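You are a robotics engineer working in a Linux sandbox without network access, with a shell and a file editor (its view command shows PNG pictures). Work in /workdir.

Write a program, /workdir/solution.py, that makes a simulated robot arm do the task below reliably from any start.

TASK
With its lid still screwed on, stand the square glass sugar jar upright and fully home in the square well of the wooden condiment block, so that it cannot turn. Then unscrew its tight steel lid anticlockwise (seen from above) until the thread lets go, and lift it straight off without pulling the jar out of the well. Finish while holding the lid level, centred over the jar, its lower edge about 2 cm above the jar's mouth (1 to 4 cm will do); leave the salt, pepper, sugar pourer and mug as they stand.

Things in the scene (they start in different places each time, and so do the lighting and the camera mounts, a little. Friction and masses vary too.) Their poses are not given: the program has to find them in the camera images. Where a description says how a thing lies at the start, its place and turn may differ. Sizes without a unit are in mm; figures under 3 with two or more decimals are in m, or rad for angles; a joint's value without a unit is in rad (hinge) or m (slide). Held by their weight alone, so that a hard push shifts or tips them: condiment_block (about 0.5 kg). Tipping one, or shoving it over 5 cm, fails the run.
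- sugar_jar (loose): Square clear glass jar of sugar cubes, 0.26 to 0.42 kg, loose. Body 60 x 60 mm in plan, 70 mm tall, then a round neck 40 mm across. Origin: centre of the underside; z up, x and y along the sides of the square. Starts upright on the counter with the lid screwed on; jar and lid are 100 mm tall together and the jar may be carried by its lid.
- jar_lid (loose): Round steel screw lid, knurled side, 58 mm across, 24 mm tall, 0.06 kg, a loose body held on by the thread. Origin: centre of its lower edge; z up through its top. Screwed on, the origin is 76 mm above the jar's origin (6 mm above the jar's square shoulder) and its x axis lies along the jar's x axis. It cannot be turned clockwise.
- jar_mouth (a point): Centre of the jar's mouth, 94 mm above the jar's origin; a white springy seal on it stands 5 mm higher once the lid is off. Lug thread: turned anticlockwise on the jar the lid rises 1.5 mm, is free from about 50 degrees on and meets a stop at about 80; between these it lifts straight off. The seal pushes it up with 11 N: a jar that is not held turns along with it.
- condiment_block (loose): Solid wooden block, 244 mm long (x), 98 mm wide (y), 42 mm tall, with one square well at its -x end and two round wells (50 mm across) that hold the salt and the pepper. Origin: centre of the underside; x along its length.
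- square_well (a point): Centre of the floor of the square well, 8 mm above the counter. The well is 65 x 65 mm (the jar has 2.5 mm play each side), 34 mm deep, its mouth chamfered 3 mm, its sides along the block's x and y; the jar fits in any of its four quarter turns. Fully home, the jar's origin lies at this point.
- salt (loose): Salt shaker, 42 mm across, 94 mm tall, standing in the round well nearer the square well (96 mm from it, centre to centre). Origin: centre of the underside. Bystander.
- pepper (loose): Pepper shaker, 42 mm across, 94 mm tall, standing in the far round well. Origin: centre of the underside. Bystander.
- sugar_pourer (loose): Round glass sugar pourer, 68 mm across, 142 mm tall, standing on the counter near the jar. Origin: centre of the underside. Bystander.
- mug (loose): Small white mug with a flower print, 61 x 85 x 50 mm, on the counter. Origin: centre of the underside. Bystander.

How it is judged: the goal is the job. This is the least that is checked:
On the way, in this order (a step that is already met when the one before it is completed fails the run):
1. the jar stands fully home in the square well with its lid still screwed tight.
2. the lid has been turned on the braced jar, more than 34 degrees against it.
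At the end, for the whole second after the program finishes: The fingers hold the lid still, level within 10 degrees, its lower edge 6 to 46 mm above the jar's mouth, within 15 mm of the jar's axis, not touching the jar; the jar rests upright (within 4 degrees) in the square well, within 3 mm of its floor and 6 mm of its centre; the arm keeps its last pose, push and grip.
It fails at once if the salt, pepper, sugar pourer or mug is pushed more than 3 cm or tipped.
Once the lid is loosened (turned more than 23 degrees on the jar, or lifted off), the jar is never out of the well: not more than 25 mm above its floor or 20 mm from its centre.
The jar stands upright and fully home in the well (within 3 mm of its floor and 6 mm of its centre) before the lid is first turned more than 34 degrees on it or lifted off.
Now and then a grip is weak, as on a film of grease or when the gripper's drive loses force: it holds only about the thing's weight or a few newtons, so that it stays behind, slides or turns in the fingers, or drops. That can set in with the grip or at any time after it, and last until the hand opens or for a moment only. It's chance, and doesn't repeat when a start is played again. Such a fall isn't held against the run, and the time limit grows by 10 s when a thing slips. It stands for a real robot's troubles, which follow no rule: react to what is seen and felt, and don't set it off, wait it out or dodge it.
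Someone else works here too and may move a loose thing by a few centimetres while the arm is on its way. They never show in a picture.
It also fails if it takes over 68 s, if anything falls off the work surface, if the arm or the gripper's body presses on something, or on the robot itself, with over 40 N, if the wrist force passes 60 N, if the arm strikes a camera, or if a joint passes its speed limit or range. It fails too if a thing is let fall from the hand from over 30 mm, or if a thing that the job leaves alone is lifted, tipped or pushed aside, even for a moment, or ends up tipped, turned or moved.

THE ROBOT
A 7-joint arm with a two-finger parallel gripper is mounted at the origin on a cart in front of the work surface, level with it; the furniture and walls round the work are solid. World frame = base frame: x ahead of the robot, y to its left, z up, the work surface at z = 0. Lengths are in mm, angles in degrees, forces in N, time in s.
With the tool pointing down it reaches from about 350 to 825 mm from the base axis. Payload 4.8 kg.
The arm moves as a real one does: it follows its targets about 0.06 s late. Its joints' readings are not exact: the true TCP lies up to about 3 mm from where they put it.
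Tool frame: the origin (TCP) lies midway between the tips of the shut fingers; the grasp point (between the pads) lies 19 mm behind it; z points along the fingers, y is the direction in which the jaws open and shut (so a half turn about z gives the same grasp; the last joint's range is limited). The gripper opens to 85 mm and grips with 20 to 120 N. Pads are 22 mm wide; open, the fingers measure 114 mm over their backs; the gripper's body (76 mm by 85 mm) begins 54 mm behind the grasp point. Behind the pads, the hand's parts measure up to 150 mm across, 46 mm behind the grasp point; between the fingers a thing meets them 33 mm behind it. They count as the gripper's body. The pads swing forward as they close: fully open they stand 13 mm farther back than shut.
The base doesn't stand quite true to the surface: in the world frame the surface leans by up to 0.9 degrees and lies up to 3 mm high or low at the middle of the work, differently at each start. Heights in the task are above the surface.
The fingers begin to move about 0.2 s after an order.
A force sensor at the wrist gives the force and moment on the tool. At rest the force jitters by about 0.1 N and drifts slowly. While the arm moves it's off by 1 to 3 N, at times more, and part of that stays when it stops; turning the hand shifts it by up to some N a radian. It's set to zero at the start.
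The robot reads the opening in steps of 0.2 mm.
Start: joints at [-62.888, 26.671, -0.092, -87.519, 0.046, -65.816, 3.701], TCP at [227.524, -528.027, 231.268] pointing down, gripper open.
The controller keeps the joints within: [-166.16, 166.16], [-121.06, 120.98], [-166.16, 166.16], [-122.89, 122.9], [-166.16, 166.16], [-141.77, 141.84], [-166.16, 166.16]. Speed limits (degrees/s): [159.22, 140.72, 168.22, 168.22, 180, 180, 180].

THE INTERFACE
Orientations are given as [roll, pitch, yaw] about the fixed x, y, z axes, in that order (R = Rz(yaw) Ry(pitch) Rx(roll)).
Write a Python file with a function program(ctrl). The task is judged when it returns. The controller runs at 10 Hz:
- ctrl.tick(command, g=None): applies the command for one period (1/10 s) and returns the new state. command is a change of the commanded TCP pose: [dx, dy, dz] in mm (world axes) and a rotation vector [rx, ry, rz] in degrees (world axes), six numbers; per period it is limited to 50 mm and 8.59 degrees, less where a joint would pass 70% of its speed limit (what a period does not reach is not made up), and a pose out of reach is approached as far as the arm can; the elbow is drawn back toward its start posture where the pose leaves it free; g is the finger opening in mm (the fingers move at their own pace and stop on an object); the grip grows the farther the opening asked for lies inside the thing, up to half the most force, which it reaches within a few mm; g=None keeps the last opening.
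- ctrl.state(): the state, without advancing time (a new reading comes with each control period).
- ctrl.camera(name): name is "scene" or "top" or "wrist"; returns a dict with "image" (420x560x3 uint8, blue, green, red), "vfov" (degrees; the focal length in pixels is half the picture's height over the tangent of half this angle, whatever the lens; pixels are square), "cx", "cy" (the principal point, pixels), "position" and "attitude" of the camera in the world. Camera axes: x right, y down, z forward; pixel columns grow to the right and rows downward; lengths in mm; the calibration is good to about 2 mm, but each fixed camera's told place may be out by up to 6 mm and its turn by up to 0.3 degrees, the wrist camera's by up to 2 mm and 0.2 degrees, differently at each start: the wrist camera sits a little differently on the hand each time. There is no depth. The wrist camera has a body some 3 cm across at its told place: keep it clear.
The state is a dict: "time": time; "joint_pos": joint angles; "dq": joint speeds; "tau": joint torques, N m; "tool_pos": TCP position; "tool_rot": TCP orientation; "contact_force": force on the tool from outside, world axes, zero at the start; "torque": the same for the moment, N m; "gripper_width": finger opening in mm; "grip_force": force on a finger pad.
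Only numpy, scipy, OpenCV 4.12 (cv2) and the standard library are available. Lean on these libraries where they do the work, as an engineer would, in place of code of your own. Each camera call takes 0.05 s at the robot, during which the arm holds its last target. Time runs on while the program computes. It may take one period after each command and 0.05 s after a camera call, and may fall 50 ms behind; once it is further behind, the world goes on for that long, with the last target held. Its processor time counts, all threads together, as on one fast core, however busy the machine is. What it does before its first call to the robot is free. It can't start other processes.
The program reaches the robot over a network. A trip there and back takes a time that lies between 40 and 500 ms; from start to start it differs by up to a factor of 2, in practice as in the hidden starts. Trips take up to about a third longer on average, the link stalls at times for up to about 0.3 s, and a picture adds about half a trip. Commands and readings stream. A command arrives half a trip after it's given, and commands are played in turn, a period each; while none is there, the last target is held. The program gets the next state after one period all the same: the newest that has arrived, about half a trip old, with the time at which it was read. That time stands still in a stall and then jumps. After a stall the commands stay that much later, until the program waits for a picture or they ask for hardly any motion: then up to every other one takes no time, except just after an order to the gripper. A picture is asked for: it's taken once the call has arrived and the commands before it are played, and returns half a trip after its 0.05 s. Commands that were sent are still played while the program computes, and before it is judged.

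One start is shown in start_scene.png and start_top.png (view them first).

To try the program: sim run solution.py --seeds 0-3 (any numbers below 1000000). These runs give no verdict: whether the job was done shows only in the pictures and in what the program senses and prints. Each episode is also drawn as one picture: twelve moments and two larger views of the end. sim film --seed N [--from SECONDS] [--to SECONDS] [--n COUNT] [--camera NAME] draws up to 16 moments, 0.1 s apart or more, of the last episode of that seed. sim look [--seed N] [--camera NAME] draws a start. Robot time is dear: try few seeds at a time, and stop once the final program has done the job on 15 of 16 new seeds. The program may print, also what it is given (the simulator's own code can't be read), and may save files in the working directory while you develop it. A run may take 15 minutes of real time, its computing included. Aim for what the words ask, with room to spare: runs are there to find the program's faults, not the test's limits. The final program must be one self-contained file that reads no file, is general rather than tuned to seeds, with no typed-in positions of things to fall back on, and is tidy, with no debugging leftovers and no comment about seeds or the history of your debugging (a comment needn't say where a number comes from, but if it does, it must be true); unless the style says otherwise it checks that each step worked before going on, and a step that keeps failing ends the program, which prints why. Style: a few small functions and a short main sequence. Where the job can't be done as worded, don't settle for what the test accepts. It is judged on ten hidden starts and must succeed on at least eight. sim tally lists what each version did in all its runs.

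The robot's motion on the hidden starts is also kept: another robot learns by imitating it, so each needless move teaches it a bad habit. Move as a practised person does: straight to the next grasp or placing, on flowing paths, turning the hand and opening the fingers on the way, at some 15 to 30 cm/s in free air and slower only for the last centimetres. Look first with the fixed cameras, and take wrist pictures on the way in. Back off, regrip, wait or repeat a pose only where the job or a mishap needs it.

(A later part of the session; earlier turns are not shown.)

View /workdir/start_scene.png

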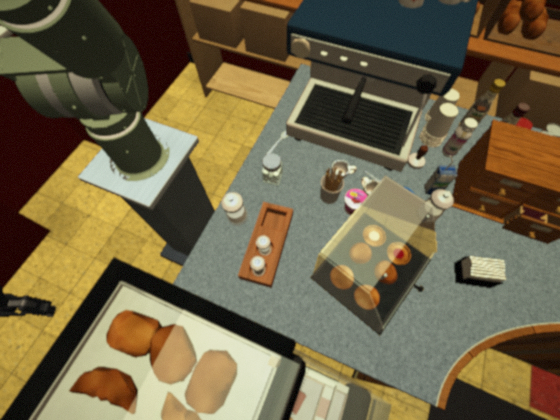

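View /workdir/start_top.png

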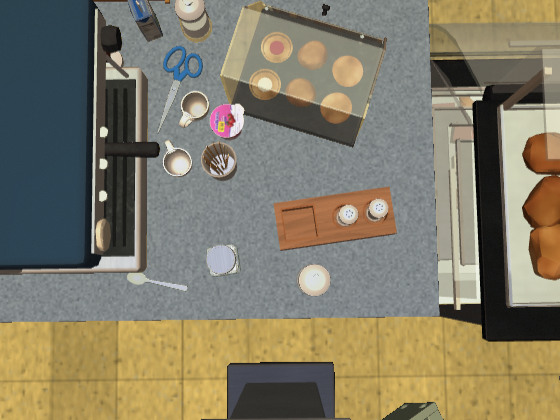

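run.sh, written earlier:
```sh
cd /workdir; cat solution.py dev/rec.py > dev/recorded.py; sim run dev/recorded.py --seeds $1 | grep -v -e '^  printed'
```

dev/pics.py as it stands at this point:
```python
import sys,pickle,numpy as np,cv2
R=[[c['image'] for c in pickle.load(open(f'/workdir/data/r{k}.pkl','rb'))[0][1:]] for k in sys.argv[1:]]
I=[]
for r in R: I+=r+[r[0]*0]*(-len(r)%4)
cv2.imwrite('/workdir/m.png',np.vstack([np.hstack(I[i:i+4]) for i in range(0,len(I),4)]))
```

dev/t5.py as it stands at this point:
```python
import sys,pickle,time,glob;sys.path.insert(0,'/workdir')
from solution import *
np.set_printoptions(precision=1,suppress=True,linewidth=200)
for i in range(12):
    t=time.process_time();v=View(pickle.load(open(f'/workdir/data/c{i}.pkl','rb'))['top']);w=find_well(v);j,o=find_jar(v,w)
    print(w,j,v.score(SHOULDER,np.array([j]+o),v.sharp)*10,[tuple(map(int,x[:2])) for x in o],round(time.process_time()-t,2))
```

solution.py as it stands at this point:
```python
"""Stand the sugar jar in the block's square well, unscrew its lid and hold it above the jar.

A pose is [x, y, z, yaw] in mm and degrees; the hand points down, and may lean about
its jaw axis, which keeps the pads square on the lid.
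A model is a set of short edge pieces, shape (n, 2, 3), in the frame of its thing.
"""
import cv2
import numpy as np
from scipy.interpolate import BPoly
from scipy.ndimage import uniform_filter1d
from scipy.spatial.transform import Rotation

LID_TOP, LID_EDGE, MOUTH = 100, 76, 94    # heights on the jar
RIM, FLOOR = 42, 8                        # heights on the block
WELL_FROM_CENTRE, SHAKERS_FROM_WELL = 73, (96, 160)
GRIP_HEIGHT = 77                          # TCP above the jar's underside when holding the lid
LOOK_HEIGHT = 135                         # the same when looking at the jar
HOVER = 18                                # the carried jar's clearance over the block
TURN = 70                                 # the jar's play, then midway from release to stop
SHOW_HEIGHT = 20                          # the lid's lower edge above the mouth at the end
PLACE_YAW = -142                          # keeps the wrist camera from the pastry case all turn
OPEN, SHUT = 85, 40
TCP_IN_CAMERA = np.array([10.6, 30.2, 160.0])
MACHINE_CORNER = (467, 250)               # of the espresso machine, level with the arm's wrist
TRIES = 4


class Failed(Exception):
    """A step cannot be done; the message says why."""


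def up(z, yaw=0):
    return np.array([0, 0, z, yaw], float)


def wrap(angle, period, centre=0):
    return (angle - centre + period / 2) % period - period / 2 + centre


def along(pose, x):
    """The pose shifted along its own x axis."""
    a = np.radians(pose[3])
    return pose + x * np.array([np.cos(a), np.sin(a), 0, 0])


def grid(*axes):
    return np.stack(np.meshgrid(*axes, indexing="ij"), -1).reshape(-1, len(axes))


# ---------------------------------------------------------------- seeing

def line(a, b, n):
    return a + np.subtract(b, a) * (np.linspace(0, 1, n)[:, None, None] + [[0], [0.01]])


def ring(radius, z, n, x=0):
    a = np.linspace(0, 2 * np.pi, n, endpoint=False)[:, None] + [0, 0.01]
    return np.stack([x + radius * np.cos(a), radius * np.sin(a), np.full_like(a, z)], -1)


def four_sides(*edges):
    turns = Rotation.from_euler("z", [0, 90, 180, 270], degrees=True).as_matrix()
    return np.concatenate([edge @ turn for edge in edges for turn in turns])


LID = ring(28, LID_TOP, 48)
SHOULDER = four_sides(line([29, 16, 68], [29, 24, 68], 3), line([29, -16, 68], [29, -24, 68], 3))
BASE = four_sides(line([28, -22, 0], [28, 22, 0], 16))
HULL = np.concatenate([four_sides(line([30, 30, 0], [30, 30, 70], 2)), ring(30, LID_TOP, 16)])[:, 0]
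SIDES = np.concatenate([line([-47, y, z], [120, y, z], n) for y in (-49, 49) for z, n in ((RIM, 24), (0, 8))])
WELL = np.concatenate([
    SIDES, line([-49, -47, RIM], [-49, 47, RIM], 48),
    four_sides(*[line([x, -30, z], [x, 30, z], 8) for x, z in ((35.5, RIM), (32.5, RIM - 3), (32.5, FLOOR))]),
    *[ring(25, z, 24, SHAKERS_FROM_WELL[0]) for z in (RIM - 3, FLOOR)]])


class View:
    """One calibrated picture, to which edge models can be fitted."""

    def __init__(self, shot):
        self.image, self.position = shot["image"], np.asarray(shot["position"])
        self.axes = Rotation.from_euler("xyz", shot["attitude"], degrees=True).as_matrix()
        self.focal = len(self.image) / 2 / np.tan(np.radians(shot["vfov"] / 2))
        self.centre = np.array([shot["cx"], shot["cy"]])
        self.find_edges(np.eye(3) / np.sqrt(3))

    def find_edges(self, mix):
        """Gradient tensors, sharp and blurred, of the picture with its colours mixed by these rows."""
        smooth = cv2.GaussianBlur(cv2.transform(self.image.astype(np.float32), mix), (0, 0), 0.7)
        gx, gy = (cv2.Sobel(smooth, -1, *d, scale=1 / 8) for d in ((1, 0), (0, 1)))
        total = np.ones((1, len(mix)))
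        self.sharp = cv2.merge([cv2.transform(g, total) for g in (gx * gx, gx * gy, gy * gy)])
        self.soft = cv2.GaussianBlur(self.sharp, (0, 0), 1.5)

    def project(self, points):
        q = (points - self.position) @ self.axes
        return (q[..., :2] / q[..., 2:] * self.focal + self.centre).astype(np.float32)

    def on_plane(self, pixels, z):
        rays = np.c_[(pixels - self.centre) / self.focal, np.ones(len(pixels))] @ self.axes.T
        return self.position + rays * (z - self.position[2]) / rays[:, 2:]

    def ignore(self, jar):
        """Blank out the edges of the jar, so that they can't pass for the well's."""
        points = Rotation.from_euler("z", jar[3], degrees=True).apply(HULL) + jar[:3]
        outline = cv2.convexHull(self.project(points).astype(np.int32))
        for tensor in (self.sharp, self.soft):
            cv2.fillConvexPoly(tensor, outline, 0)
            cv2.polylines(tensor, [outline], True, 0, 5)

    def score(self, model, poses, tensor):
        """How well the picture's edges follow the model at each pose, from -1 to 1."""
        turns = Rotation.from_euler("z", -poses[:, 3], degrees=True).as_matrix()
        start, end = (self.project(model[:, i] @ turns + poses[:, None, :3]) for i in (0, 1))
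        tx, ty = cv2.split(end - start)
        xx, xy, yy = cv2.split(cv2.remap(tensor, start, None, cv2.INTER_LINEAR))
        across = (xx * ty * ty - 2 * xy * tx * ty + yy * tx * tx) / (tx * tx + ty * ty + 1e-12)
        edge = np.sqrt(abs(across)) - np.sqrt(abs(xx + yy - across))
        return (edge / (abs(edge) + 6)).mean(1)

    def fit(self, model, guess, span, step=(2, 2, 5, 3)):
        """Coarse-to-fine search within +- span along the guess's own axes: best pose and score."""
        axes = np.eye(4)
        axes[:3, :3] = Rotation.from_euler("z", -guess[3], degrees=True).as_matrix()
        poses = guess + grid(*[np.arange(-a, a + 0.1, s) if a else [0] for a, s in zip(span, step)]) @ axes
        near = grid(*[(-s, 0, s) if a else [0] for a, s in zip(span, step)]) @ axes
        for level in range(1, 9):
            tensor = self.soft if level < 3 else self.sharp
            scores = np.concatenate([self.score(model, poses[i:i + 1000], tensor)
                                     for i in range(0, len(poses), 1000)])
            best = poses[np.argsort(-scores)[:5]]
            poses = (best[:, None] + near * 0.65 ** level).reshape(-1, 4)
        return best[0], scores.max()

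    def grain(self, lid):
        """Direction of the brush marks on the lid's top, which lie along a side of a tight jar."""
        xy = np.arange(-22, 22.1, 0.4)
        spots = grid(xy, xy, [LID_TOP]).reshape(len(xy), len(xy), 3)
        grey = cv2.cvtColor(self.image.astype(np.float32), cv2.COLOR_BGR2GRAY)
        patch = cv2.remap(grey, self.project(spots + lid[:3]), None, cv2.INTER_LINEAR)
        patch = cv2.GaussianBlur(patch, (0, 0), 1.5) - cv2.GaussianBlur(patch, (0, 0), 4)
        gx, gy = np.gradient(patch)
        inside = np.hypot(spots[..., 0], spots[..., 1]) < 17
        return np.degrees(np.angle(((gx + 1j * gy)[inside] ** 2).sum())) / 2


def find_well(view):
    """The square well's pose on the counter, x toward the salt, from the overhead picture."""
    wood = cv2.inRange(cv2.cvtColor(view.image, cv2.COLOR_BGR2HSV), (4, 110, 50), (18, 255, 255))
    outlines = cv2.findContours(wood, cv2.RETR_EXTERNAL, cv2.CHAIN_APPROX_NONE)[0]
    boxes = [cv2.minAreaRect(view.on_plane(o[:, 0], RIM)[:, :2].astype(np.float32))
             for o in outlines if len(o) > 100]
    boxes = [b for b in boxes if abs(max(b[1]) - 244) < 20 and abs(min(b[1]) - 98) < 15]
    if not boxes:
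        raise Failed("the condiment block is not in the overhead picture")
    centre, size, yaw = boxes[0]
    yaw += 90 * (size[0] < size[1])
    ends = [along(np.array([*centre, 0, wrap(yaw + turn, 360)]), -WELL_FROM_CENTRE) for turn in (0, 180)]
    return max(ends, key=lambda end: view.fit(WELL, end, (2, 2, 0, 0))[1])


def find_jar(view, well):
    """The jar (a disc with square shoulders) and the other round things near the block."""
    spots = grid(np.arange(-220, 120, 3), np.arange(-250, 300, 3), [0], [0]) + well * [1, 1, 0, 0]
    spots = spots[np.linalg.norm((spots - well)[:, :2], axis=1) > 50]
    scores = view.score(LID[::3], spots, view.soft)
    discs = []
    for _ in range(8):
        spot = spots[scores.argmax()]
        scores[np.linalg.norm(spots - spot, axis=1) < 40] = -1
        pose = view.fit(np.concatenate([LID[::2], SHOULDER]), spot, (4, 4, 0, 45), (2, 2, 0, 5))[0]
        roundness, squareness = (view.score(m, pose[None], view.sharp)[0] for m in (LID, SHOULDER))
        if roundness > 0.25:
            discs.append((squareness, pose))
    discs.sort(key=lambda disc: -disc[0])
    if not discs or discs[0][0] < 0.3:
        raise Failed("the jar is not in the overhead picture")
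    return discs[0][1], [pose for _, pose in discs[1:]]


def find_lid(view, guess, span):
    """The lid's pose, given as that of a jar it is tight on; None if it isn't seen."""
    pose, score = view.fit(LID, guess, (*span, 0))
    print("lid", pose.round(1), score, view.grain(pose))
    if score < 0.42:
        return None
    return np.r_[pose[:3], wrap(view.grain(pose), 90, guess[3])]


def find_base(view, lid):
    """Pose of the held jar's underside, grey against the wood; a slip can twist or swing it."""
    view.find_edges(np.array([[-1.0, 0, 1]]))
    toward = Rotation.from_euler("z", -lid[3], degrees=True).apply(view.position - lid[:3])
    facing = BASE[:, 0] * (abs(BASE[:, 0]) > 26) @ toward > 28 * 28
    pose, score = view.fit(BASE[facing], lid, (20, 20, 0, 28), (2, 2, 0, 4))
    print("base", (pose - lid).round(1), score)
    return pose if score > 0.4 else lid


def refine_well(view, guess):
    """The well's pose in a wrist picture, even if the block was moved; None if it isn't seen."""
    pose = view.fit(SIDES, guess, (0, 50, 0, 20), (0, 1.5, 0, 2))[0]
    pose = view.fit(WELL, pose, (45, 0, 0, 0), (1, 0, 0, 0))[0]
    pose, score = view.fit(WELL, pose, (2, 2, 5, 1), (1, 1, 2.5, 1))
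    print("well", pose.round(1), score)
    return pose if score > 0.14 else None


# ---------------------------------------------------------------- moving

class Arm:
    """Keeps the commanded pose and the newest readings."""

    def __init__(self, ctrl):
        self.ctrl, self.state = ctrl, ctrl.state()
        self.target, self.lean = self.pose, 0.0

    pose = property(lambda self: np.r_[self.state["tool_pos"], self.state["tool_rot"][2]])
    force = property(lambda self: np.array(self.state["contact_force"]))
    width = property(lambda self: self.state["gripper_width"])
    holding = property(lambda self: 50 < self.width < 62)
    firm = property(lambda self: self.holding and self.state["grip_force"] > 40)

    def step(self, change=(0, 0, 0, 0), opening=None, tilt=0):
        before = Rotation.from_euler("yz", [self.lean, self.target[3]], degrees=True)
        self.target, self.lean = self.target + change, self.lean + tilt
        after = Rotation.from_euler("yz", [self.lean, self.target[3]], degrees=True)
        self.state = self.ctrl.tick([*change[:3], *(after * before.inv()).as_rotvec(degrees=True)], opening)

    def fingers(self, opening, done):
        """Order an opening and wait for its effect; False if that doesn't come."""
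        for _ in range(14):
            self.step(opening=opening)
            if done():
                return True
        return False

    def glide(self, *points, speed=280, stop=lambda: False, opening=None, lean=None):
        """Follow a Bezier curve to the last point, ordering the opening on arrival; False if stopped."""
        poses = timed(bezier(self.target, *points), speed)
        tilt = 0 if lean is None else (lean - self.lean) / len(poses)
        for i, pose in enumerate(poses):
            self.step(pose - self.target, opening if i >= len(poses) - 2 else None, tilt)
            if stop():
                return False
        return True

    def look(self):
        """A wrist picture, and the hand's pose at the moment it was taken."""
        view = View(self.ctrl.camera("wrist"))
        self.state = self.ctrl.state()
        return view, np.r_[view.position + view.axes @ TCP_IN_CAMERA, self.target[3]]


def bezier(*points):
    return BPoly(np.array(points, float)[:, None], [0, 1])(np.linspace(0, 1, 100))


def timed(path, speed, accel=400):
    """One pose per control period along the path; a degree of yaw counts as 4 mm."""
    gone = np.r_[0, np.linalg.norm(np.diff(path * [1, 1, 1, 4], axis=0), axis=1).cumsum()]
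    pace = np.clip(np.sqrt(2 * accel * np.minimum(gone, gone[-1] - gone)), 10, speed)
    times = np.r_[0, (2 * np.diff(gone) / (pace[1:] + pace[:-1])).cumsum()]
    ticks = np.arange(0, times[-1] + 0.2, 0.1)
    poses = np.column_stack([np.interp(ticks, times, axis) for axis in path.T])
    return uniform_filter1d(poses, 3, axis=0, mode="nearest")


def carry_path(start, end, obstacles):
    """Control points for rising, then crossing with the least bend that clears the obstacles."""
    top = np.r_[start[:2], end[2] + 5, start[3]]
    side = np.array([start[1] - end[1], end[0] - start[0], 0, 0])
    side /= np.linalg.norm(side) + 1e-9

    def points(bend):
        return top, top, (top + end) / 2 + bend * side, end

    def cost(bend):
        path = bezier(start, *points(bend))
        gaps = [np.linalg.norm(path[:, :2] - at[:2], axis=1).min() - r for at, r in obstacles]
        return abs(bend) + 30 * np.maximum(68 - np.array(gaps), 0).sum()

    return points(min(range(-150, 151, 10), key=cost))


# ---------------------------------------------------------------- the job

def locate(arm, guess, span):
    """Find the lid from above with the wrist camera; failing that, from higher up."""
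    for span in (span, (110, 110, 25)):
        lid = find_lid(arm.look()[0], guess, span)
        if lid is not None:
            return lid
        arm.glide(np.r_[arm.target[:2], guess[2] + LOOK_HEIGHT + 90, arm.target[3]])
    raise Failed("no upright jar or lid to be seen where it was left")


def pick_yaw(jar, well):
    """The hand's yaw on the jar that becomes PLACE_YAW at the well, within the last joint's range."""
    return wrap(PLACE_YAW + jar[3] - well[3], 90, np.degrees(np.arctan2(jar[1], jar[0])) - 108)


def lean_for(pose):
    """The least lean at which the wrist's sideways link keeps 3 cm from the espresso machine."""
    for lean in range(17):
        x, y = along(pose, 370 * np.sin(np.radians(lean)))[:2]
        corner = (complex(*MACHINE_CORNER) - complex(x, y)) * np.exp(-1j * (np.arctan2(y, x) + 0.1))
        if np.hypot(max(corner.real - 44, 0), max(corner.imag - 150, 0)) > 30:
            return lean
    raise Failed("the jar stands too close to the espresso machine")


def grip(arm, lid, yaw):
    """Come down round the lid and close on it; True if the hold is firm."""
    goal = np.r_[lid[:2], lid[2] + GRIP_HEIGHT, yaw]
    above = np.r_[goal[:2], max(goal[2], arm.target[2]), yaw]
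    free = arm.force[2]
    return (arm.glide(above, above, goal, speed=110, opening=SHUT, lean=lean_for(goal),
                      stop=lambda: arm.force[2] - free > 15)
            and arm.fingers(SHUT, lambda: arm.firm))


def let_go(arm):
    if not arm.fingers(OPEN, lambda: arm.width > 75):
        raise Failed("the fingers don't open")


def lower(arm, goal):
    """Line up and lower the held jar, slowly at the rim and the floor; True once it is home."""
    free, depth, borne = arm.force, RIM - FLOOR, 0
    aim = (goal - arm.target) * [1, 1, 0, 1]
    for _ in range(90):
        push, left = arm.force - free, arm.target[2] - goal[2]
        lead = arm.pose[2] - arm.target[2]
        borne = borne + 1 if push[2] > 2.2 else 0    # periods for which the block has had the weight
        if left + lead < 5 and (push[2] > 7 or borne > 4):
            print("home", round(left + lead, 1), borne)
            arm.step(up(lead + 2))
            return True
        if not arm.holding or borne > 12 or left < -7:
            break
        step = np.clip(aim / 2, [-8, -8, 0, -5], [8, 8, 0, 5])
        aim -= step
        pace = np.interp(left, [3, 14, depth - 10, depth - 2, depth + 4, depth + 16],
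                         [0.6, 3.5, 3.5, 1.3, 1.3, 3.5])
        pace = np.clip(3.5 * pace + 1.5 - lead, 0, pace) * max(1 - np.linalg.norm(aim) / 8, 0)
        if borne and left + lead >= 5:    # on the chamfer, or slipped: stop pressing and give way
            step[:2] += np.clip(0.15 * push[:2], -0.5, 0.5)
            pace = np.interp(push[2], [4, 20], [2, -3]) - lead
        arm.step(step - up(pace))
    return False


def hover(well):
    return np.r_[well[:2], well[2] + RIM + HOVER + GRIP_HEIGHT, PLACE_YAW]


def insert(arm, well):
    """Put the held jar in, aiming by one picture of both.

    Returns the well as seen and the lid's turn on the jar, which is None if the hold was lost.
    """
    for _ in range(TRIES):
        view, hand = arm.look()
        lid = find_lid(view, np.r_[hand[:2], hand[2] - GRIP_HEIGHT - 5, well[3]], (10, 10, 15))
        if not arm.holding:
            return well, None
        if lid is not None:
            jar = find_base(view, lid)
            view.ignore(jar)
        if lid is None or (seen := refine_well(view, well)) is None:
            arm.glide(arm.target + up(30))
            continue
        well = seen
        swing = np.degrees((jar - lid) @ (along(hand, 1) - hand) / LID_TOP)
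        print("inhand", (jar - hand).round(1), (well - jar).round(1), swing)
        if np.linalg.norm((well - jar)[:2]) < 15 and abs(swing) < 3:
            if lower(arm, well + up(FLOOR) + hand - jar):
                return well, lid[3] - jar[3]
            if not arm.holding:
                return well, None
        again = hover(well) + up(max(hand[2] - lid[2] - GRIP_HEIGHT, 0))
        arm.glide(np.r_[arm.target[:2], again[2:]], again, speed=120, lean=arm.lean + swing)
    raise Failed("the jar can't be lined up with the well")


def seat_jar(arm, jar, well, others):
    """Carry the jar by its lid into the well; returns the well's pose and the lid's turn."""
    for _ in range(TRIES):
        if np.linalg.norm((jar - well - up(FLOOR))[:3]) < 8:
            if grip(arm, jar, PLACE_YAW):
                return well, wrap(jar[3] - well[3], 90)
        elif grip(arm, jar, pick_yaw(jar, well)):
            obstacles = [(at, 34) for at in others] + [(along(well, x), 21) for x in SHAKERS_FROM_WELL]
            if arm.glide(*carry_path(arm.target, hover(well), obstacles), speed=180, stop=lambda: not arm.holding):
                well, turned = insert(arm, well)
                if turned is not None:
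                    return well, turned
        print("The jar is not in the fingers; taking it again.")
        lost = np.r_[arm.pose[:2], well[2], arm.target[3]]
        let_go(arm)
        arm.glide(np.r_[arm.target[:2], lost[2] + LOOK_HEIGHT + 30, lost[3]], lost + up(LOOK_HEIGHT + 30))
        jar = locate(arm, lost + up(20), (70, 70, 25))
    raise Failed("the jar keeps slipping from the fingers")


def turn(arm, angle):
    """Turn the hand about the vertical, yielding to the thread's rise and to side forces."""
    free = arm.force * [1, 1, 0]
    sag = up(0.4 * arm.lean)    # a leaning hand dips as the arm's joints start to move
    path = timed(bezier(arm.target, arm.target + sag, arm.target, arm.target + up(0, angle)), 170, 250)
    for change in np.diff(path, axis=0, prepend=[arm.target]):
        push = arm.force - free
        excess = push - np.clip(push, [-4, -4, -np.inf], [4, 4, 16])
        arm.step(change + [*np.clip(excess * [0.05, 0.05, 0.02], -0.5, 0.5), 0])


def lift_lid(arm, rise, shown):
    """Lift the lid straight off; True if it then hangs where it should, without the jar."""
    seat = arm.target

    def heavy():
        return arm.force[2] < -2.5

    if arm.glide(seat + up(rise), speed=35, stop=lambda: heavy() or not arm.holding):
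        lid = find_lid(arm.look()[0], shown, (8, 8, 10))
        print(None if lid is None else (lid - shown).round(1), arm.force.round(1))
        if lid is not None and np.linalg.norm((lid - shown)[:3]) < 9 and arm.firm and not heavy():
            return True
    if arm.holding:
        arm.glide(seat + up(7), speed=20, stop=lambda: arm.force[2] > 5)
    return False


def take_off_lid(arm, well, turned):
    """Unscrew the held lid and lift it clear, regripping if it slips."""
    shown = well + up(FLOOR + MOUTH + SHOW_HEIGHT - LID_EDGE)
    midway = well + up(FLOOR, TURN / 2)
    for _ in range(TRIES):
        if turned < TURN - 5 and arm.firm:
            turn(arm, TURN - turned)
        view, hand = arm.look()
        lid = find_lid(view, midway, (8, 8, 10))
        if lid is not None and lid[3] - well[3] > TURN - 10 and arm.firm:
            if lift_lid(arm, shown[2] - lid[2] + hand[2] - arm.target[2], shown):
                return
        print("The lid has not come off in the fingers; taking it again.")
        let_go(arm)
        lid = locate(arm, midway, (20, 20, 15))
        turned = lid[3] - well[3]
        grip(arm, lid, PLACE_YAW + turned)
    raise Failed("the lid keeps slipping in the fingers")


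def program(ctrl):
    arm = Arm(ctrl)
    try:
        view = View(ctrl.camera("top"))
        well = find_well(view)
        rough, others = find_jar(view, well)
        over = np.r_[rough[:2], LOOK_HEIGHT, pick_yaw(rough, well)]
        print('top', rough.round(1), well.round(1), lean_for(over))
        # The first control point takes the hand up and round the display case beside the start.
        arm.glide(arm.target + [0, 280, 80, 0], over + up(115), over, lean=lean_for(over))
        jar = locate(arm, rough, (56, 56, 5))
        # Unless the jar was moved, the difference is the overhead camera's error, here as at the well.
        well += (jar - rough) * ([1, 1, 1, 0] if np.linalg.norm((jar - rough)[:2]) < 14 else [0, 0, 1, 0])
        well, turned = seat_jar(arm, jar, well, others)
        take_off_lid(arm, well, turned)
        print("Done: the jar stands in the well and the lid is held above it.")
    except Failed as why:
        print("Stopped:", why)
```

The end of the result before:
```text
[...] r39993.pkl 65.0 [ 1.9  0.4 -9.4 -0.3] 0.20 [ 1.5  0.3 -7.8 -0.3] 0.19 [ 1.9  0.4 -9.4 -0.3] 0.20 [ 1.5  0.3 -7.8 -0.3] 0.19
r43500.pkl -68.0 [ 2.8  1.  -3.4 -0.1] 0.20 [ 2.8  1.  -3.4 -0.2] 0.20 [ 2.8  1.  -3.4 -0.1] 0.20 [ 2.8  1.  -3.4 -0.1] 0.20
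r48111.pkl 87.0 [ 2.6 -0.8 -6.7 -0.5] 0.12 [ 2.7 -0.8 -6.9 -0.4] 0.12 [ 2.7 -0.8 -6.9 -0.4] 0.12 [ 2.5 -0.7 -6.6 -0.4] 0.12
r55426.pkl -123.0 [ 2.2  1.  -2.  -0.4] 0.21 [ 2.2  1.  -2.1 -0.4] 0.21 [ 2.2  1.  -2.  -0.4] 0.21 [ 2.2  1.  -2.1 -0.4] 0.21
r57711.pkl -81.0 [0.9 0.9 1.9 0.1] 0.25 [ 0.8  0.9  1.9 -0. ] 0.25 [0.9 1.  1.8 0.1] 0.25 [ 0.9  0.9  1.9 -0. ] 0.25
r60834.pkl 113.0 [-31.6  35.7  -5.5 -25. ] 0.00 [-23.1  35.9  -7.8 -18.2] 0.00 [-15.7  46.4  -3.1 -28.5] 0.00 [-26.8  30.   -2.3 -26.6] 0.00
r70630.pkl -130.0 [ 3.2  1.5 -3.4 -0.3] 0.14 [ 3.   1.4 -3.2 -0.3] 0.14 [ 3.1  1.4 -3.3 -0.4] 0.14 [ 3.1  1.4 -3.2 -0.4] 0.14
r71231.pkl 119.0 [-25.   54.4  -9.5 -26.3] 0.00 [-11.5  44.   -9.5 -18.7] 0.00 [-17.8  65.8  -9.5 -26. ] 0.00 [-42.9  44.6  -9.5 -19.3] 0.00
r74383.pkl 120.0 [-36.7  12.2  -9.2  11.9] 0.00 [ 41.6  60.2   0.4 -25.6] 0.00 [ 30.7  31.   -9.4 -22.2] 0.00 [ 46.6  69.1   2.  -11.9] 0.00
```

```bash
cd /workdir; cp solution.py dev/before_tidy.py; cat > solution.py <<'E'
"""Stand the sugar jar in the block's square well, unscrew its lid and hold it above the jar.

A pose is [x, y, z, yaw] in mm and degrees. The hand points down and may lean about its jaw
axis, which keeps the pads square on the lid. The lid's pose is given as that of a jar it is
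tight on, and the well's as that of the counter below it, with x toward the salt.
"""
import cv2
import numpy as np
from scipy.interpolate import BPoly
from scipy.ndimage import uniform_filter1d
from scipy.spatial.transform import Rotation

LID_TOP, LID_EDGE, MOUTH = 100, 76, 94    # heights on the jar
RIM, FLOOR = 42, 8                        # heights on the block
WELL_FROM_CENTRE = 73
SHAKERS_FROM_WELL = (96, 160)
GRIP_HEIGHT = 77                          # TCP above the jar's underside when holding the lid
LOOK_HEIGHT = 135                         # the same when looking at the jar
HOVER = 18                                # the carried jar's clearance over the block
TURN = 70                                 # the jar's play, then midway from release to stop
SHOW_HEIGHT = 20                          # the lid's lower edge above the mouth at the end
PLACE_YAW = -142                          # keeps the wrist camera clear of the pastry case
MACHINE_CORNER = (467, 250)               # of the espresso machine, level with the arm's wrist
TCP_IN_CAMERA = np.array([10.6, 30.2, 160.0])
OPEN, SHUT = 85, 40
TRIES = 5


class Failed(Exception):
    """A step cannot be done; the message says why."""


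def up(z, yaw=0):
    return np.array([0, 0, z, yaw], float)


def along(pose, x):
    """The pose shifted along its own x axis."""
    a = np.radians(pose[3])
    return pose + x * np.array([np.cos(a), np.sin(a), 0, 0])


def apart(a, b):
    """Distance between poses, seen from above."""
    return np.linalg.norm((a - b)[..., :2], axis=-1)


def wrap(angle, period, centre=0):
    return (angle - centre + period / 2) % period - period / 2 + centre


def spin(yaw):
    """Matrix that turns row vectors about the vertical."""
    return Rotation.from_euler("z", -np.asarray(yaw), degrees=True).as_matrix()


def grid(*axes):
    return np.stack(np.meshgrid(*axes, indexing="ij"), -1).reshape(-1, len(axes))


# ---------------------------------------------------------------- seeing
# A model is a set of short edge pieces, shape (n, 2, 3), in the frame of its thing.

def line(a, b, n):
    return a + np.subtract(b, a) * (np.linspace(0, 1, n)[:, None, None] + [[0], [0.01]])


def ring(radius, z, n, x=0):
    a = np.linspace(0, 2 * np.pi, n, endpoint=False)[:, None] + [0, 0.01]
    return np.stack([x + radius * np.cos(a), radius * np.sin(a), np.full_like(a, z)], -1)


def four_sides(*edges):
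    return np.concatenate([edge @ spin(yaw) for edge in edges for yaw in (0, 90, 180, 270)])


LID = ring(28, LID_TOP, 48)
SHOULDER = four_sides(line([29, 16, 68], [29, 24, 68], 3), line([29, -16, 68], [29, -24, 68], 3))
BASE = four_sides(line([28, -22, 0], [28, 22, 0], 16))
HULL = np.concatenate([four_sides(line([30, 30, 0], [30, 30, 70], 2)), ring(30, LID_TOP, 16)])[:, 0]
SIDES = np.concatenate([line([-47, y, z], [120, y, z], n)
                        for y in (-49, 49) for z, n in ((RIM, 24), (0, 8))])
WELL = np.concatenate([
    SIDES, line([-49, -47, RIM], [-49, 47, RIM], 48),
    four_sides(*[line([x, -30, z], [x, 30, z], 8)
                 for x, z in ((35.5, RIM), (32.5, RIM - 3), (32.5, FLOOR))]),
    *[ring(25, z, 24, SHAKERS_FROM_WELL[0]) for z in (RIM - 3, FLOOR)]])
ALL_COLOURS, RED_LESS_BLUE = np.eye(3) / np.sqrt(3), np.array([[-1.0, 0, 1]])


class View:
    """One calibrated picture, to whose edges models can be fitted."""

    def __init__(self, shot):
        self.image, self.position = shot["image"], np.asarray(shot["position"])
        self.axes = Rotation.from_euler("xyz", shot["attitude"], degrees=True).as_matrix()
        self.focal = len(self.image) / 2 / np.tan(np.radians(shot["vfov"] / 2))
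        self.centre = np.array([shot["cx"], shot["cy"]])
        self.find_edges(ALL_COLOURS)

    def find_edges(self, mix):
        """Gradient tensors, sharp and blurred, of the picture with its colours mixed this way."""
        smooth = cv2.GaussianBlur(cv2.transform(self.image.astype(np.float32), mix), (0, 0), 0.7)
        gx, gy = (cv2.Sobel(smooth, -1, *d, scale=1 / 8) for d in ((1, 0), (0, 1)))
        total = np.ones((1, len(mix)))
        self.sharp = cv2.merge([cv2.transform(g, total) for g in (gx * gx, gx * gy, gy * gy)])
        self.soft = cv2.GaussianBlur(self.sharp, (0, 0), 1.5)

    def project(self, points):
        q = (points - self.position) @ self.axes
        return (q[..., :2] / q[..., 2:] * self.focal + self.centre).astype(np.float32)

    def on_plane(self, pixels, z):
        rays = np.c_[(pixels - self.centre) / self.focal, np.ones(len(pixels))] @ self.axes.T
        return self.position + rays * (z - self.position[2]) / rays[:, 2:]

    def ignore(self, jar):
        """Blank out the jar's edges."""
        outline = cv2.convexHull(self.project(HULL @ spin(jar[3]) + jar[:3]).astype(np.int32))
        for tensor in (self.sharp, self.soft):
            cv2.fillConvexPoly(tensor, outline, 0)
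            cv2.polylines(tensor, [outline], True, 0, 5)

    def score(self, model, poses, tensor):
        """How well the picture's edges follow the model at each pose, from -1 to 1."""
        turns = spin(poses[:, 3])
        start, end = (self.project(model[:, i] @ turns + poses[:, None, :3]) for i in (0, 1))
        tx, ty = cv2.split(end - start)
        xx, xy, yy = cv2.split(cv2.remap(tensor, start, None, cv2.INTER_LINEAR))
        across = (xx * ty * ty - 2 * xy * tx * ty + yy * tx * tx) / (tx * tx + ty * ty + 1e-12)
        edge = np.sqrt(abs(across)) - np.sqrt(abs(xx + yy - across))
        return (edge / (abs(edge) + 6)).mean(1)

    def fit(self, model, guess, span, step):
        """Coarse-to-fine search within +- span along the guess's own axes: best pose and score."""
        axes = np.eye(4)
        axes[:3, :3] = spin(guess[3])
        wide = grid(*[np.arange(-a, a + 0.1, s) if a else [0] for a, s in zip(span, step)]) @ axes
        near = grid(*[(-s, 0, s) if a else [0] for a, s in zip(span, step)]) @ axes
        poses = guess + wide
        for level in range(1, 9):
            tensor = self.soft if level < 3 else self.sharp
            scores = np.concatenate([self.score(model, poses[i:i + 1000], tensor)
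                                     for i in range(0, len(poses), 1000)])
            best = poses[np.argsort(-scores)[:5]]
            poses = (best[:, None] + near * 0.65 ** level).reshape(-1, 4)
        return best[0], scores.max()

    def grain(self, lid):
        """Direction across the brush marks on the lid, which follow the sides of a tight jar."""
        xy = np.arange(-22, 22.1, 0.4)
        spots = grid(xy, xy, [LID_TOP]).reshape(len(xy), len(xy), 3)
        grey = cv2.cvtColor(self.image.astype(np.float32), cv2.COLOR_BGR2GRAY)
        patch = cv2.remap(grey, self.project(spots + lid[:3]), None, cv2.INTER_LINEAR)
        gx, gy = np.gradient(cv2.GaussianBlur(patch, (0, 0), 1.5) - cv2.GaussianBlur(patch, (0, 0), 4))
        inside = np.hypot(spots[..., 0], spots[..., 1]) < 17
        return np.degrees(np.angle(((gx + 1j * gy)[inside] ** 2).sum())) / 2


def find_well(view):
    """The square well, from the block's outline in the overhead picture."""
    wood = cv2.inRange(cv2.cvtColor(view.image, cv2.COLOR_BGR2HSV), (4, 110, 50), (18, 255, 255))
    for outline in cv2.findContours(wood, cv2.RETR_EXTERNAL, cv2.CHAIN_APPROX_NONE)[0]:
        centre, size, yaw = cv2.minAreaRect(view.on_plane(outline[:, 0], RIM)[:, :2].astype(np.float32))
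        if abs(max(size) - 244) < 20 and abs(min(size) - 98) < 15:
            yaw += 90 * (size[0] < size[1])
            ends = [along(np.r_[centre, 0, wrap(yaw + t, 360)], -WELL_FROM_CENTRE) for t in (0, 180)]
            return max(ends, key=lambda end: view.fit(WELL, end, (2, 2, 0, 0), (2, 2, 0, 0))[1])
    raise Failed("the condiment block is not in the overhead picture")


def find_jar(view, well):
    """The jar (a disc with square shoulders) and other round things, in the overhead picture."""
    spots = grid(np.arange(-250, 120, 3), np.arange(-250, 330, 3), [0], [0]) + well * [1, 1, 0, 0]
    spots = spots[apart(spots, well) > 50]
    scores = view.score(LID[::3], spots, view.soft)
    discs = []
    for _ in range(10):
        spot = spots[scores.argmax()]
        scores[apart(spots, spot) < 40] = -1
        pose = view.fit(np.concatenate([LID[::2], SHOULDER]), spot, (4, 4, 0, 45), (2, 2, 0, 5))[0]
        roundness, squareness = (view.score(m, pose[None], view.sharp)[0] for m in (LID, SHOULDER))
        if roundness > 0.25:
            discs.append((squareness, pose))
    discs.sort(key=lambda disc: -disc[0])
    if not discs or discs[0][0] < 0.4:
        raise Failed("the jar is not in the overhead picture")
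    return discs[0][1], [pose for _, pose in discs[1:]]


def find_lid(view, guess, span):
    """The lid in a wrist picture, with its yaw nearest the guess's; None if it isn't seen."""
    pose, score = view.fit(LID, guess, (*span, 0), (2, 2, 5, 0))
    return np.r_[pose[:3], wrap(view.grain(pose), 90, guess[3])] if score > 0.42 else None


def find_base(view, lid):
    """The held jar's underside, grey against the wood; a slip can twist or swing it."""
    view.find_edges(RED_LESS_BLUE)
    normals = np.trunc(BASE[:, 0] / 27) @ spin(lid[3])
    facing = normals @ (view.position - lid[:3]) > 28
    pose, score = view.fit(BASE[facing], lid, (20, 20, 0, 28), (2, 2, 0, 4))
    return pose if score > 0.4 else lid


def refine_well(view, guess, jar):
    """The well in a wrist picture, even if the block was moved; None if it isn't seen."""
    view.find_edges(RED_LESS_BLUE)
    view.ignore(jar)
    pose = view.fit(SIDES, guess, (0, 50, 0, 20), (0, 1.5, 0, 2))[0]
    pose = view.fit(WELL, pose, (45, 0, 0, 0), (1, 0, 0, 0))[0]
    pose, score = view.fit(WELL, pose, (2, 2, 5, 1), (1, 1, 2.5, 1))
    return pose if score > 0.15 else None


# ---------------------------------------------------------------- moving

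class Arm:
    """Keeps the commanded pose and the newest readings."""

    def __init__(self, ctrl):
        self.ctrl, self.state = ctrl, ctrl.state()
        self.target, self.lean = self.pose, 0.0

    pose = property(lambda self: np.r_[self.state["tool_pos"], self.state["tool_rot"][2]])
    force = property(lambda self: np.array(self.state["contact_force"]))
    width = property(lambda self: self.state["gripper_width"])
    holding = property(lambda self: 50 < self.width < 62)
    firm = property(lambda self: self.holding and self.state["grip_force"] > 40)

    def step(self, change=(0, 0, 0, 0), opening=None, tilt=0):
        before = Rotation.from_euler("yz", [self.lean, self.target[3]], degrees=True)
        self.target, self.lean = self.target + change, self.lean + tilt
        after = Rotation.from_euler("yz", [self.lean, self.target[3]], degrees=True)
        self.state = self.ctrl.tick([*change[:3], *(after * before.inv()).as_rotvec(degrees=True)], opening)

    def fingers(self, opening, done):
        """Order an opening and wait for its effect; False if that doesn't come."""
        for _ in range(14):
            self.step(opening=opening)
            if done():
                return True
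        return False

    def glide(self, *points, speed=280, stop=lambda: False, opening=None, lean=None):
        """Follow a Bezier curve to the last point, ordering the opening on arrival; False if stopped."""
        poses = timed(bezier(self.target, *points), speed)
        tilt = 0 if lean is None else (lean - self.lean) / len(poses)
        for i, pose in enumerate(poses):
            self.step(pose - self.target, opening if i >= len(poses) - 2 else None, tilt)
            if stop():
                return False
        return True

    def look(self):
        """A wrist picture, and the hand's pose at the moment it was taken."""
        view = View(self.ctrl.camera("wrist"))
        self.state = self.ctrl.state()
        return view, np.r_[view.position + view.axes @ TCP_IN_CAMERA, self.target[3]]


def bezier(*points):
    return BPoly(np.array(points, float)[:, None], [0, 1])(np.linspace(0, 1, 100))


def timed(path, speed, accel=400):
    """One pose per control period along the path, eased in and out; a degree counts as 4 mm."""
    gone = np.r_[0, np.linalg.norm(np.diff(path * [1, 1, 1, 4], axis=0), axis=1).cumsum()]
    pace = np.clip(np.sqrt(2 * accel * np.minimum(gone, gone[-1] - gone)), 10, speed)
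    times = np.r_[0, (2 * np.diff(gone) / (pace[1:] + pace[:-1])).cumsum()]
    ticks = np.arange(0, times[-1] + 0.2, 0.1)
    poses = np.column_stack([np.interp(ticks, times, axis) for axis in path.T])
    return uniform_filter1d(poses, 3, axis=0, mode="nearest")


def carry_path(start, well, others):
    """Control points for rising, then crossing to the well with the least bend that is clear."""
    obstacles = [(at, 34) for at in others] + [(along(well, x), 21) for x in SHAKERS_FROM_WELL]
    end = np.r_[well[:2], well[2] + RIM + HOVER + GRIP_HEIGHT, PLACE_YAW]
    top = np.r_[start[:2], end[2] + 5, start[3]]
    side = np.array([start[1] - end[1], end[0] - start[0], 0, 0]) / (apart(start, end) + 1e-9)

    def points(bend):
        return top, top, (top + end) / 2 + bend * side, end

    def cost(bend):
        path = bezier(start, *points(bend))
        return abs(bend) + 30 * sum(max(68 + r - apart(path, at).min(), 0) for at, r in obstacles)

    return points(min(range(-150, 151, 10), key=cost))


def pick_yaw(jar, well):
    """The hand's yaw on the jar that becomes PLACE_YAW at the well, within the last joint's range."""
    return wrap(PLACE_YAW + jar[3] - well[3], 90, np.degrees(np.arctan2(jar[1], jar[0])) - 108)


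def lean_for(pose):
    """The least lean at which the wrist's sideways link keeps 3 cm from the espresso machine."""
    for lean in range(20):
        wrist = along(pose, 370 * np.sin(np.radians(lean)))
        heading = np.degrees(np.arctan2(wrist[1], wrist[0])) + 5.7
        ahead, left = (MACHINE_CORNER - wrist[:2]) @ spin(-heading)[:2, :2]
        if np.hypot(max(ahead - 44, 0), max(left - 150, 0)) > 30:
            return lean
    raise Failed("the jar stands too close to the espresso machine")


# ---------------------------------------------------------------- the job

def locate(arm, guess, span):
    """The lid and the wrist picture it was found in; failing that, look again from higher up."""
    view = arm.look()[0]
    lid = find_lid(view, guess, span)
    if lid is None:
        arm.glide(np.r_[arm.target[:2], guess[2] + LOOK_HEIGHT + 90, arm.target[3]])
        view = arm.look()[0]
        lid = find_lid(view, guess, (110, 110, 25))
    if lid is None:
        raise Failed("no upright jar or lid to be seen where it was left")
    return lid, view


def approach(arm, rough, well):
    """Go over the jar and look again at it and the block, which may have been moved meanwhile."""
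    over = np.r_[rough[:2], LOOK_HEIGHT, pick_yaw(rough, well)]
    past_display_case = arm.target + [0, 280, 80, 0]
    arm.glide(past_display_case, over + up(115), over, lean=lean_for(over))
    jar, view = locate(arm, rough, (56, 56, 5))
    well = well + up(jar[2])
    seen = refine_well(view, well, jar)
    if seen is not None:
        well[[0, 1, 3]] = seen[[0, 1, 3]]
    elif apart(jar, rough) < 14:    # the overhead camera's error, the same at the well
        well[:2] += (jar - rough)[:2]
    return jar, well


def grip(arm, lid, yaw):
    """Come down round the lid and close on it; True if the hold is firm."""
    goal = np.r_[lid[:2], lid[2] + GRIP_HEIGHT, yaw]
    above = np.r_[goal[:2], max(goal[2], arm.target[2]), yaw]
    free = arm.force[2]
    arrived = arm.glide(above, above, goal, speed=110, opening=SHUT, lean=lean_for(goal),
                        stop=lambda: arm.force[2] - free > 15)
    return arrived and arm.fingers(SHUT, lambda: arm.firm)


def let_go(arm):
    if not arm.fingers(OPEN, lambda: arm.width > 75):
        raise Failed("the fingers don't open")


def lower(arm, goal):
    """Line up and lower the held jar, slowly at the rim and the floor; True once it is home."""
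    free, depth, borne = arm.force, RIM - FLOOR, 0
    aim = (goal - arm.target) * [1, 1, 0, 1]
    for _ in range(90):
        push, left = arm.force - free, arm.target[2] - goal[2]
        lead = arm.pose[2] - arm.target[2]
        borne = borne + 1 if push[2] > 2.2 else 0    # periods for which the block has had the weight
        if left + lead < 5 and (push[2] > 7 or borne > 4):
            arm.step(up(lead + 2))    # stop pressing, and leave the lid room to rise
            return True
        if not arm.holding or borne > 7 or left < -7:
            break
        step = np.clip(aim / 2, [-8, -8, 0, -5], [8, 8, 0, 5])
        aim -= step
        pace = np.interp(left, [3, 14, depth - 10, depth - 2, depth + 4, depth + 16],
                         [0.6, 3.5, 3.5, 1.3, 1.3, 3.5])
        pace = np.clip(3.5 * pace + 1.5 - lead, 0, pace) * max(1 - np.linalg.norm(aim) / 8, 0)
        if borne and left + lead >= 5:    # on the chamfer, or slipped: ease off and give way
            step[:2] += np.clip(0.15 * push[:2], -0.5, 0.5)
            pace = np.interp(push[2], [4, 20], [2, -3]) - lead
        arm.step(step - up(pace))
    return False


def insert(arm, well):
    """Put the held jar in, aiming by one picture of both.

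    Returns the well as seen and the lid's turn on the jar, which is None if the hold was lost.
    """
    for _ in range(TRIES):
        view, hand = arm.look()
        if not arm.holding:
            return well, None
        lid = find_lid(view, np.r_[hand[:2], hand[2] - GRIP_HEIGHT - 5, well[3]], (10, 10, 15))
        if lid is None or (seen := refine_well(view, well, jar := find_base(view, lid))) is None:
            arm.glide(arm.target + up(20))
            continue
        well, goal = seen, seen + up(FLOOR) + hand - jar
        swing = np.degrees((jar - lid) @ (along(hand, 1) - hand) / LID_TOP)
        if apart(well, jar) < 15 and abs(swing) < 3 and lower(arm, goal):
            return well, lid[3] - jar[3]
        if not arm.holding:
            return well, None
        again = goal + up(RIM - FLOOR + HOVER)
        arm.glide(np.r_[arm.target[:2], again[2:]], again, speed=120, lean=arm.lean + swing)
    raise Failed("the jar can't be lined up with the well")


def seat_jar(arm, jar, well, others):
    """Carry the jar by its lid into the well; returns the well's pose and the lid's turn."""
    for _ in range(TRIES):
        if apart(jar, well) < 8 and jar[2] - well[2] < FLOOR + 7:
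            if grip(arm, jar, PLACE_YAW):
                return well, wrap(jar[3] - well[3], 90)
        elif grip(arm, jar, pick_yaw(jar, well)):
            if arm.glide(*carry_path(arm.target, well, others), speed=180, stop=lambda: not arm.holding):
                well, turned = insert(arm, well)
                if turned is not None:
                    return well, turned
        print("The jar is not firmly in the fingers; taking it again.")
        lost = np.r_[arm.pose[:2], well[2], arm.target[3]]
        over = lost + up(LOOK_HEIGHT + 30)
        let_go(arm)
        arm.glide(np.r_[arm.target[:2], over[2:]], over)
        jar = locate(arm, lost + up(20), (70, 70, 25))[0]
    raise Failed("the jar keeps slipping from the fingers")


def turn(arm, angle):
    """Turn the hand about the vertical, yielding to the thread's rise and to side forces."""
    start, free = arm.target, arm.force * [1, 1, 0]
    sag = up(0.4 * arm.lean)    # a leaning hand dips as the arm's joints start to move
    path = timed(bezier(start, start + sag, start, start + up(0, angle)), 170, 250)
    for change in np.diff(path, axis=0, prepend=[start]):
        push = arm.force - free
        excess = push - np.clip(push, [-4, -4, -np.inf], [4, 4, 16])
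        arm.step(change + [*np.clip(excess * [0.05, 0.05, 0.02], -0.5, 0.5), 0])


def lift_lid(arm, rise, shown):
    """Lift the lid straight off; True if it then hangs where it should, without the jar."""
    seat, pulls = arm.target, [0]

    def amiss():
        pulls.append(-arm.force[2])
        return np.mean(pulls[-2:]) > 2.4 or not arm.holding

    if arm.glide(seat + up(rise), speed=35, stop=amiss):
        lid = find_lid(arm.look()[0], shown, (8, 8, 10))
        if lid is not None and np.linalg.norm((lid - shown)[:3]) < 9 and arm.firm and not amiss():
            return True
    if arm.holding:
        arm.glide(seat + up(7), speed=20, stop=lambda: arm.force[2] > 5)
    return False


def take_off_lid(arm, well, turned):
    """Unscrew the held lid, see that it has turned, and lift it clear; regrip if it slips."""
    shown = well + up(FLOOR + MOUTH + SHOW_HEIGHT - LID_EDGE)
    midway = well + up(FLOOR, TURN / 2)
    for _ in range(TRIES):
        if turned < TURN - 5 and arm.firm:
            turn(arm, TURN - turned)
        view, hand = arm.look()
        lid = find_lid(view, midway, (8, 8, 10))
        if lid is not None and lid[3] - well[3] > TURN - 10 and arm.firm:
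            if lift_lid(arm, (shown - lid + hand - arm.target)[2], shown):
                return
        print("The lid has not come off in the fingers; taking it again.")
        let_go(arm)
        lid = locate(arm, midway, (20, 20, 15))[0]
        turned = lid[3] - well[3]
        grip(arm, lid, PLACE_YAW + turned)
    raise Failed("the lid keeps slipping in the fingers")


def program(ctrl):
    arm = Arm(ctrl)
    try:
        view = View(ctrl.camera("top"))
        well = find_well(view)
        jar, others = find_jar(view, well)
        jar, well = approach(arm, jar, well)
        well, turned = seat_jar(arm, jar, well, others)
        take_off_lid(arm, well, turned)
        print("Done: the jar stands in the well and the lid is held above it.")
    except Failed as why:
        print("Stopped:", why)
E
cat > dev/audit.py <<'E'
"""Offline audit of recorded runs: block shift, final lid pose, grip dips."""
import sys,pickle;sys.path.insert(0,'/workdir')
from solution import *
np.set_printoptions(precision=1,suppress=True,linewidth=200)
for k in sys.argv[1:]:
    p,l=pickle.load(open(f'/workdir/data/r{k}.pkl','rb'));t=View(p[0]);w=find_well(t);j,o=find_jar(t,w)
    q=find_lid(View(p[1]),j,(56,56,5));W=[]
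    for c in (p[2],p[-1]):
        v=View(c);lid=find_lid(v,np.r_[c['cmd'][:2],c['cmd'][2]-80,w[3]+35*(c is p[-1])],(10,10,15))
        W.append(None if lid is None else refine_well(v,w+up(q[2]),lid))
    g=np.array([s['grip_force'] for c,_,s in l]);i=np.argmax(g>55)
    print(k,'pics',len(p),'jar',j[:2],'wrist-top',(q-j)[:3],'dips',(g[i:]<45).sum(),end=' ')
    print('?' if W[0] is None or W[1] is None else f'well-top {(W[0]-w)[:2]} blockshift {(W[1]-W[0])[[0,1,3]]} lid {lid-W[1]-up(26)}')
E
cat > dev/t12.py <<'E'
import sys,pickle;sys.path[:0]=['/workdir','/workdir/dev']
import solution as S, before_tidy as B, numpy as np
print(all(S.lean_for(np.array([x,y,0,a]))==B.lean_for(np.array([x,y,0,a])) for x in (440,470,500) for y in (50,100,130) for a in (-130,-90,-50)))
for i in range(12):
    c=pickle.load(open(f'/workdir/data/c{i}.pkl','rb'))['top'];r=[]
    for M in (S,B):
        v=M.View(c);w=M.find_well(v);r.append(np.r_[w,M.find_jar(v,w)[0]])
    print(np.abs(r[0]-r[1]).max().round(1),end=' ')
E
OMP_NUM_THREADS=1 python3 dev/t12.py; echo; bash dev/run.sh 100-107 | grep -v drawn | tee dev/out.txt; OMP_NUM_THREADS=1 python3 dev/audit.py $(awk '/REC/{print $2}' dev/out.txt)
```

```text
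True
0.0 0.0 0.0 0.0 0.0 0.0 0.0 0.0 0.0 0.0 0.0 0.0 
seed 100: ran (17.82 s, 0.38 s of it while the program computed)
  peaks (forces smoothed over 0.04 s; joint_speed as a share of its limit): {'wrist_N': 18.69, 'joint_speed': 0.38}
    Done: the jar stands in the well and the lid is held above it.
    REC 38575
seed 101: ran (17.08 s, 0.38 s of it while the program computed)
  peaks (forces smoothed over 0.04 s; joint_speed as a share of its limit): {'wrist_N': 11.28, 'joint_speed': 0.39}
    Done: the jar stands in the well and the lid is held above it.
    REC 15920
seed 102: ran (17.37 s, 0.41 s of it while the program computed)
  peaks (forces smoothed over 0.04 s; joint_speed as a share of its limit): {'wrist_N': 11.71, 'joint_speed': 0.33}
    Done: the jar stands in the well and the lid is held above it.
    REC 62862
seed 103: ran (16.21 s, 0.38 s of it while the program computed)
  peaks (forces smoothed over 0.04 s; joint_speed as a share of its limit): {'wrist_N': 11.23, 'joint_speed': 0.32}
    Done: the jar stands in the well and the lid is held above it.
    REC 33280
seed 104: ran (17.15 s, 0.38 s of it while the program computed)
  peaks (forces smoothed over 0.04 s; joint_speed as a share of its limit): {'wrist_N': 15.83, 'joint_speed': 0.42}
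    Done: the jar stands in the well and the lid is held above it.
    REC 42373
seed 105: ran (17.74 s, 0.38 s of it while the program computed)
  peaks (forces smoothed over 0.04 s; joint_speed as a share of its limit): {'wrist_N': 12.32, 'joint_speed': 0.41}
    Done: the jar stands in the well and the lid is held above it.
    REC 55526
seed 106: ran (21.06 s, 0.32 s of it while the program computed)
  peaks (forces smoothed over 0.04 s; joint_speed as a share of its limit): {'wrist_N': 12.21, 'joint_speed': 0.44}
    Done: the jar stands in the well and the lid is held above it.
    REC 10764
seed 107: ran (17.12 s, 0.37 s of it while the program computed)
  peaks (forces smoothed over 0.04 s; joint_speed as a share of its limit): {'wrist_N': 11.08, 'joint_speed': 0.36}
    Done: the jar stands in the well and the lid is held above it.
    REC 38762
8 run
38575 pics 5 jar [505.3  40.2] wrist-top [4.8 8.8 2. ] dips 0 well-top [5.5 9.1] blockshift [-2.4 -0.2  0.2] lid [ 3.6 -0.5 20.2 69.8]
15920 pics 5 jar [453.7  62.7] wrist-top [ 2.   1.8 -1. ] dips 0 well-top [3.3 0.8] blockshift [-3.8  0.2  0.5] lid [ 1.4  0.2 21.1 68.5]
62862 pics 5 jar [537.9  77.3] wrist-top [-4.7 -6.2 -1.6] dips 0 well-top [-5.1 -5. ] blockshift [-0.8  0.2  0.2] lid [ 1.6 -0.7 21.2 69.6]
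33280 pics 5 jar [ 415.  -109.8] wrist-top [ -2.  -12.   -1.4] dips 0 well-top [  1.8 -11.2] blockshift [-2.3 -0.8  0. ] lid [ 1.4  0.3 19.9 68.7]
42373 pics 5 jar [ 426.5 -124.9] wrist-top [ 7.8 -2.7  1. ] dips 0 well-top [11.1 -1.9] blockshift [-0.9  0.7 -0.3] lid [ 2.6 -0.8 20.2 70.3]
55526 pics 5 jar [453.6 -77. ] wrist-top [-4.3 -8.7  5.9] dips 0 well-top [-3.3 -7. ] blockshift [-2.7 -1.7  0.6] lid [ 2.3 -0.3 20.1 68.1]
10764 pics 5 jar [ 418.2 -117.2] wrist-top [1.4 1.7 0.7] dips 0 well-top [4.2 3.1] blockshift [ 0.1  0.6 -0.2] lid [ 0.   0.  20.7 69.2]
38762 pics 5 jar [493.9  55.1] wrist-top [4.3 3.8 0.7] dips 3 well-top [6.  4.6] blockshift [-2.3  0.   0.5] lid [ 2.3  1.1 20.6 68.2]
```

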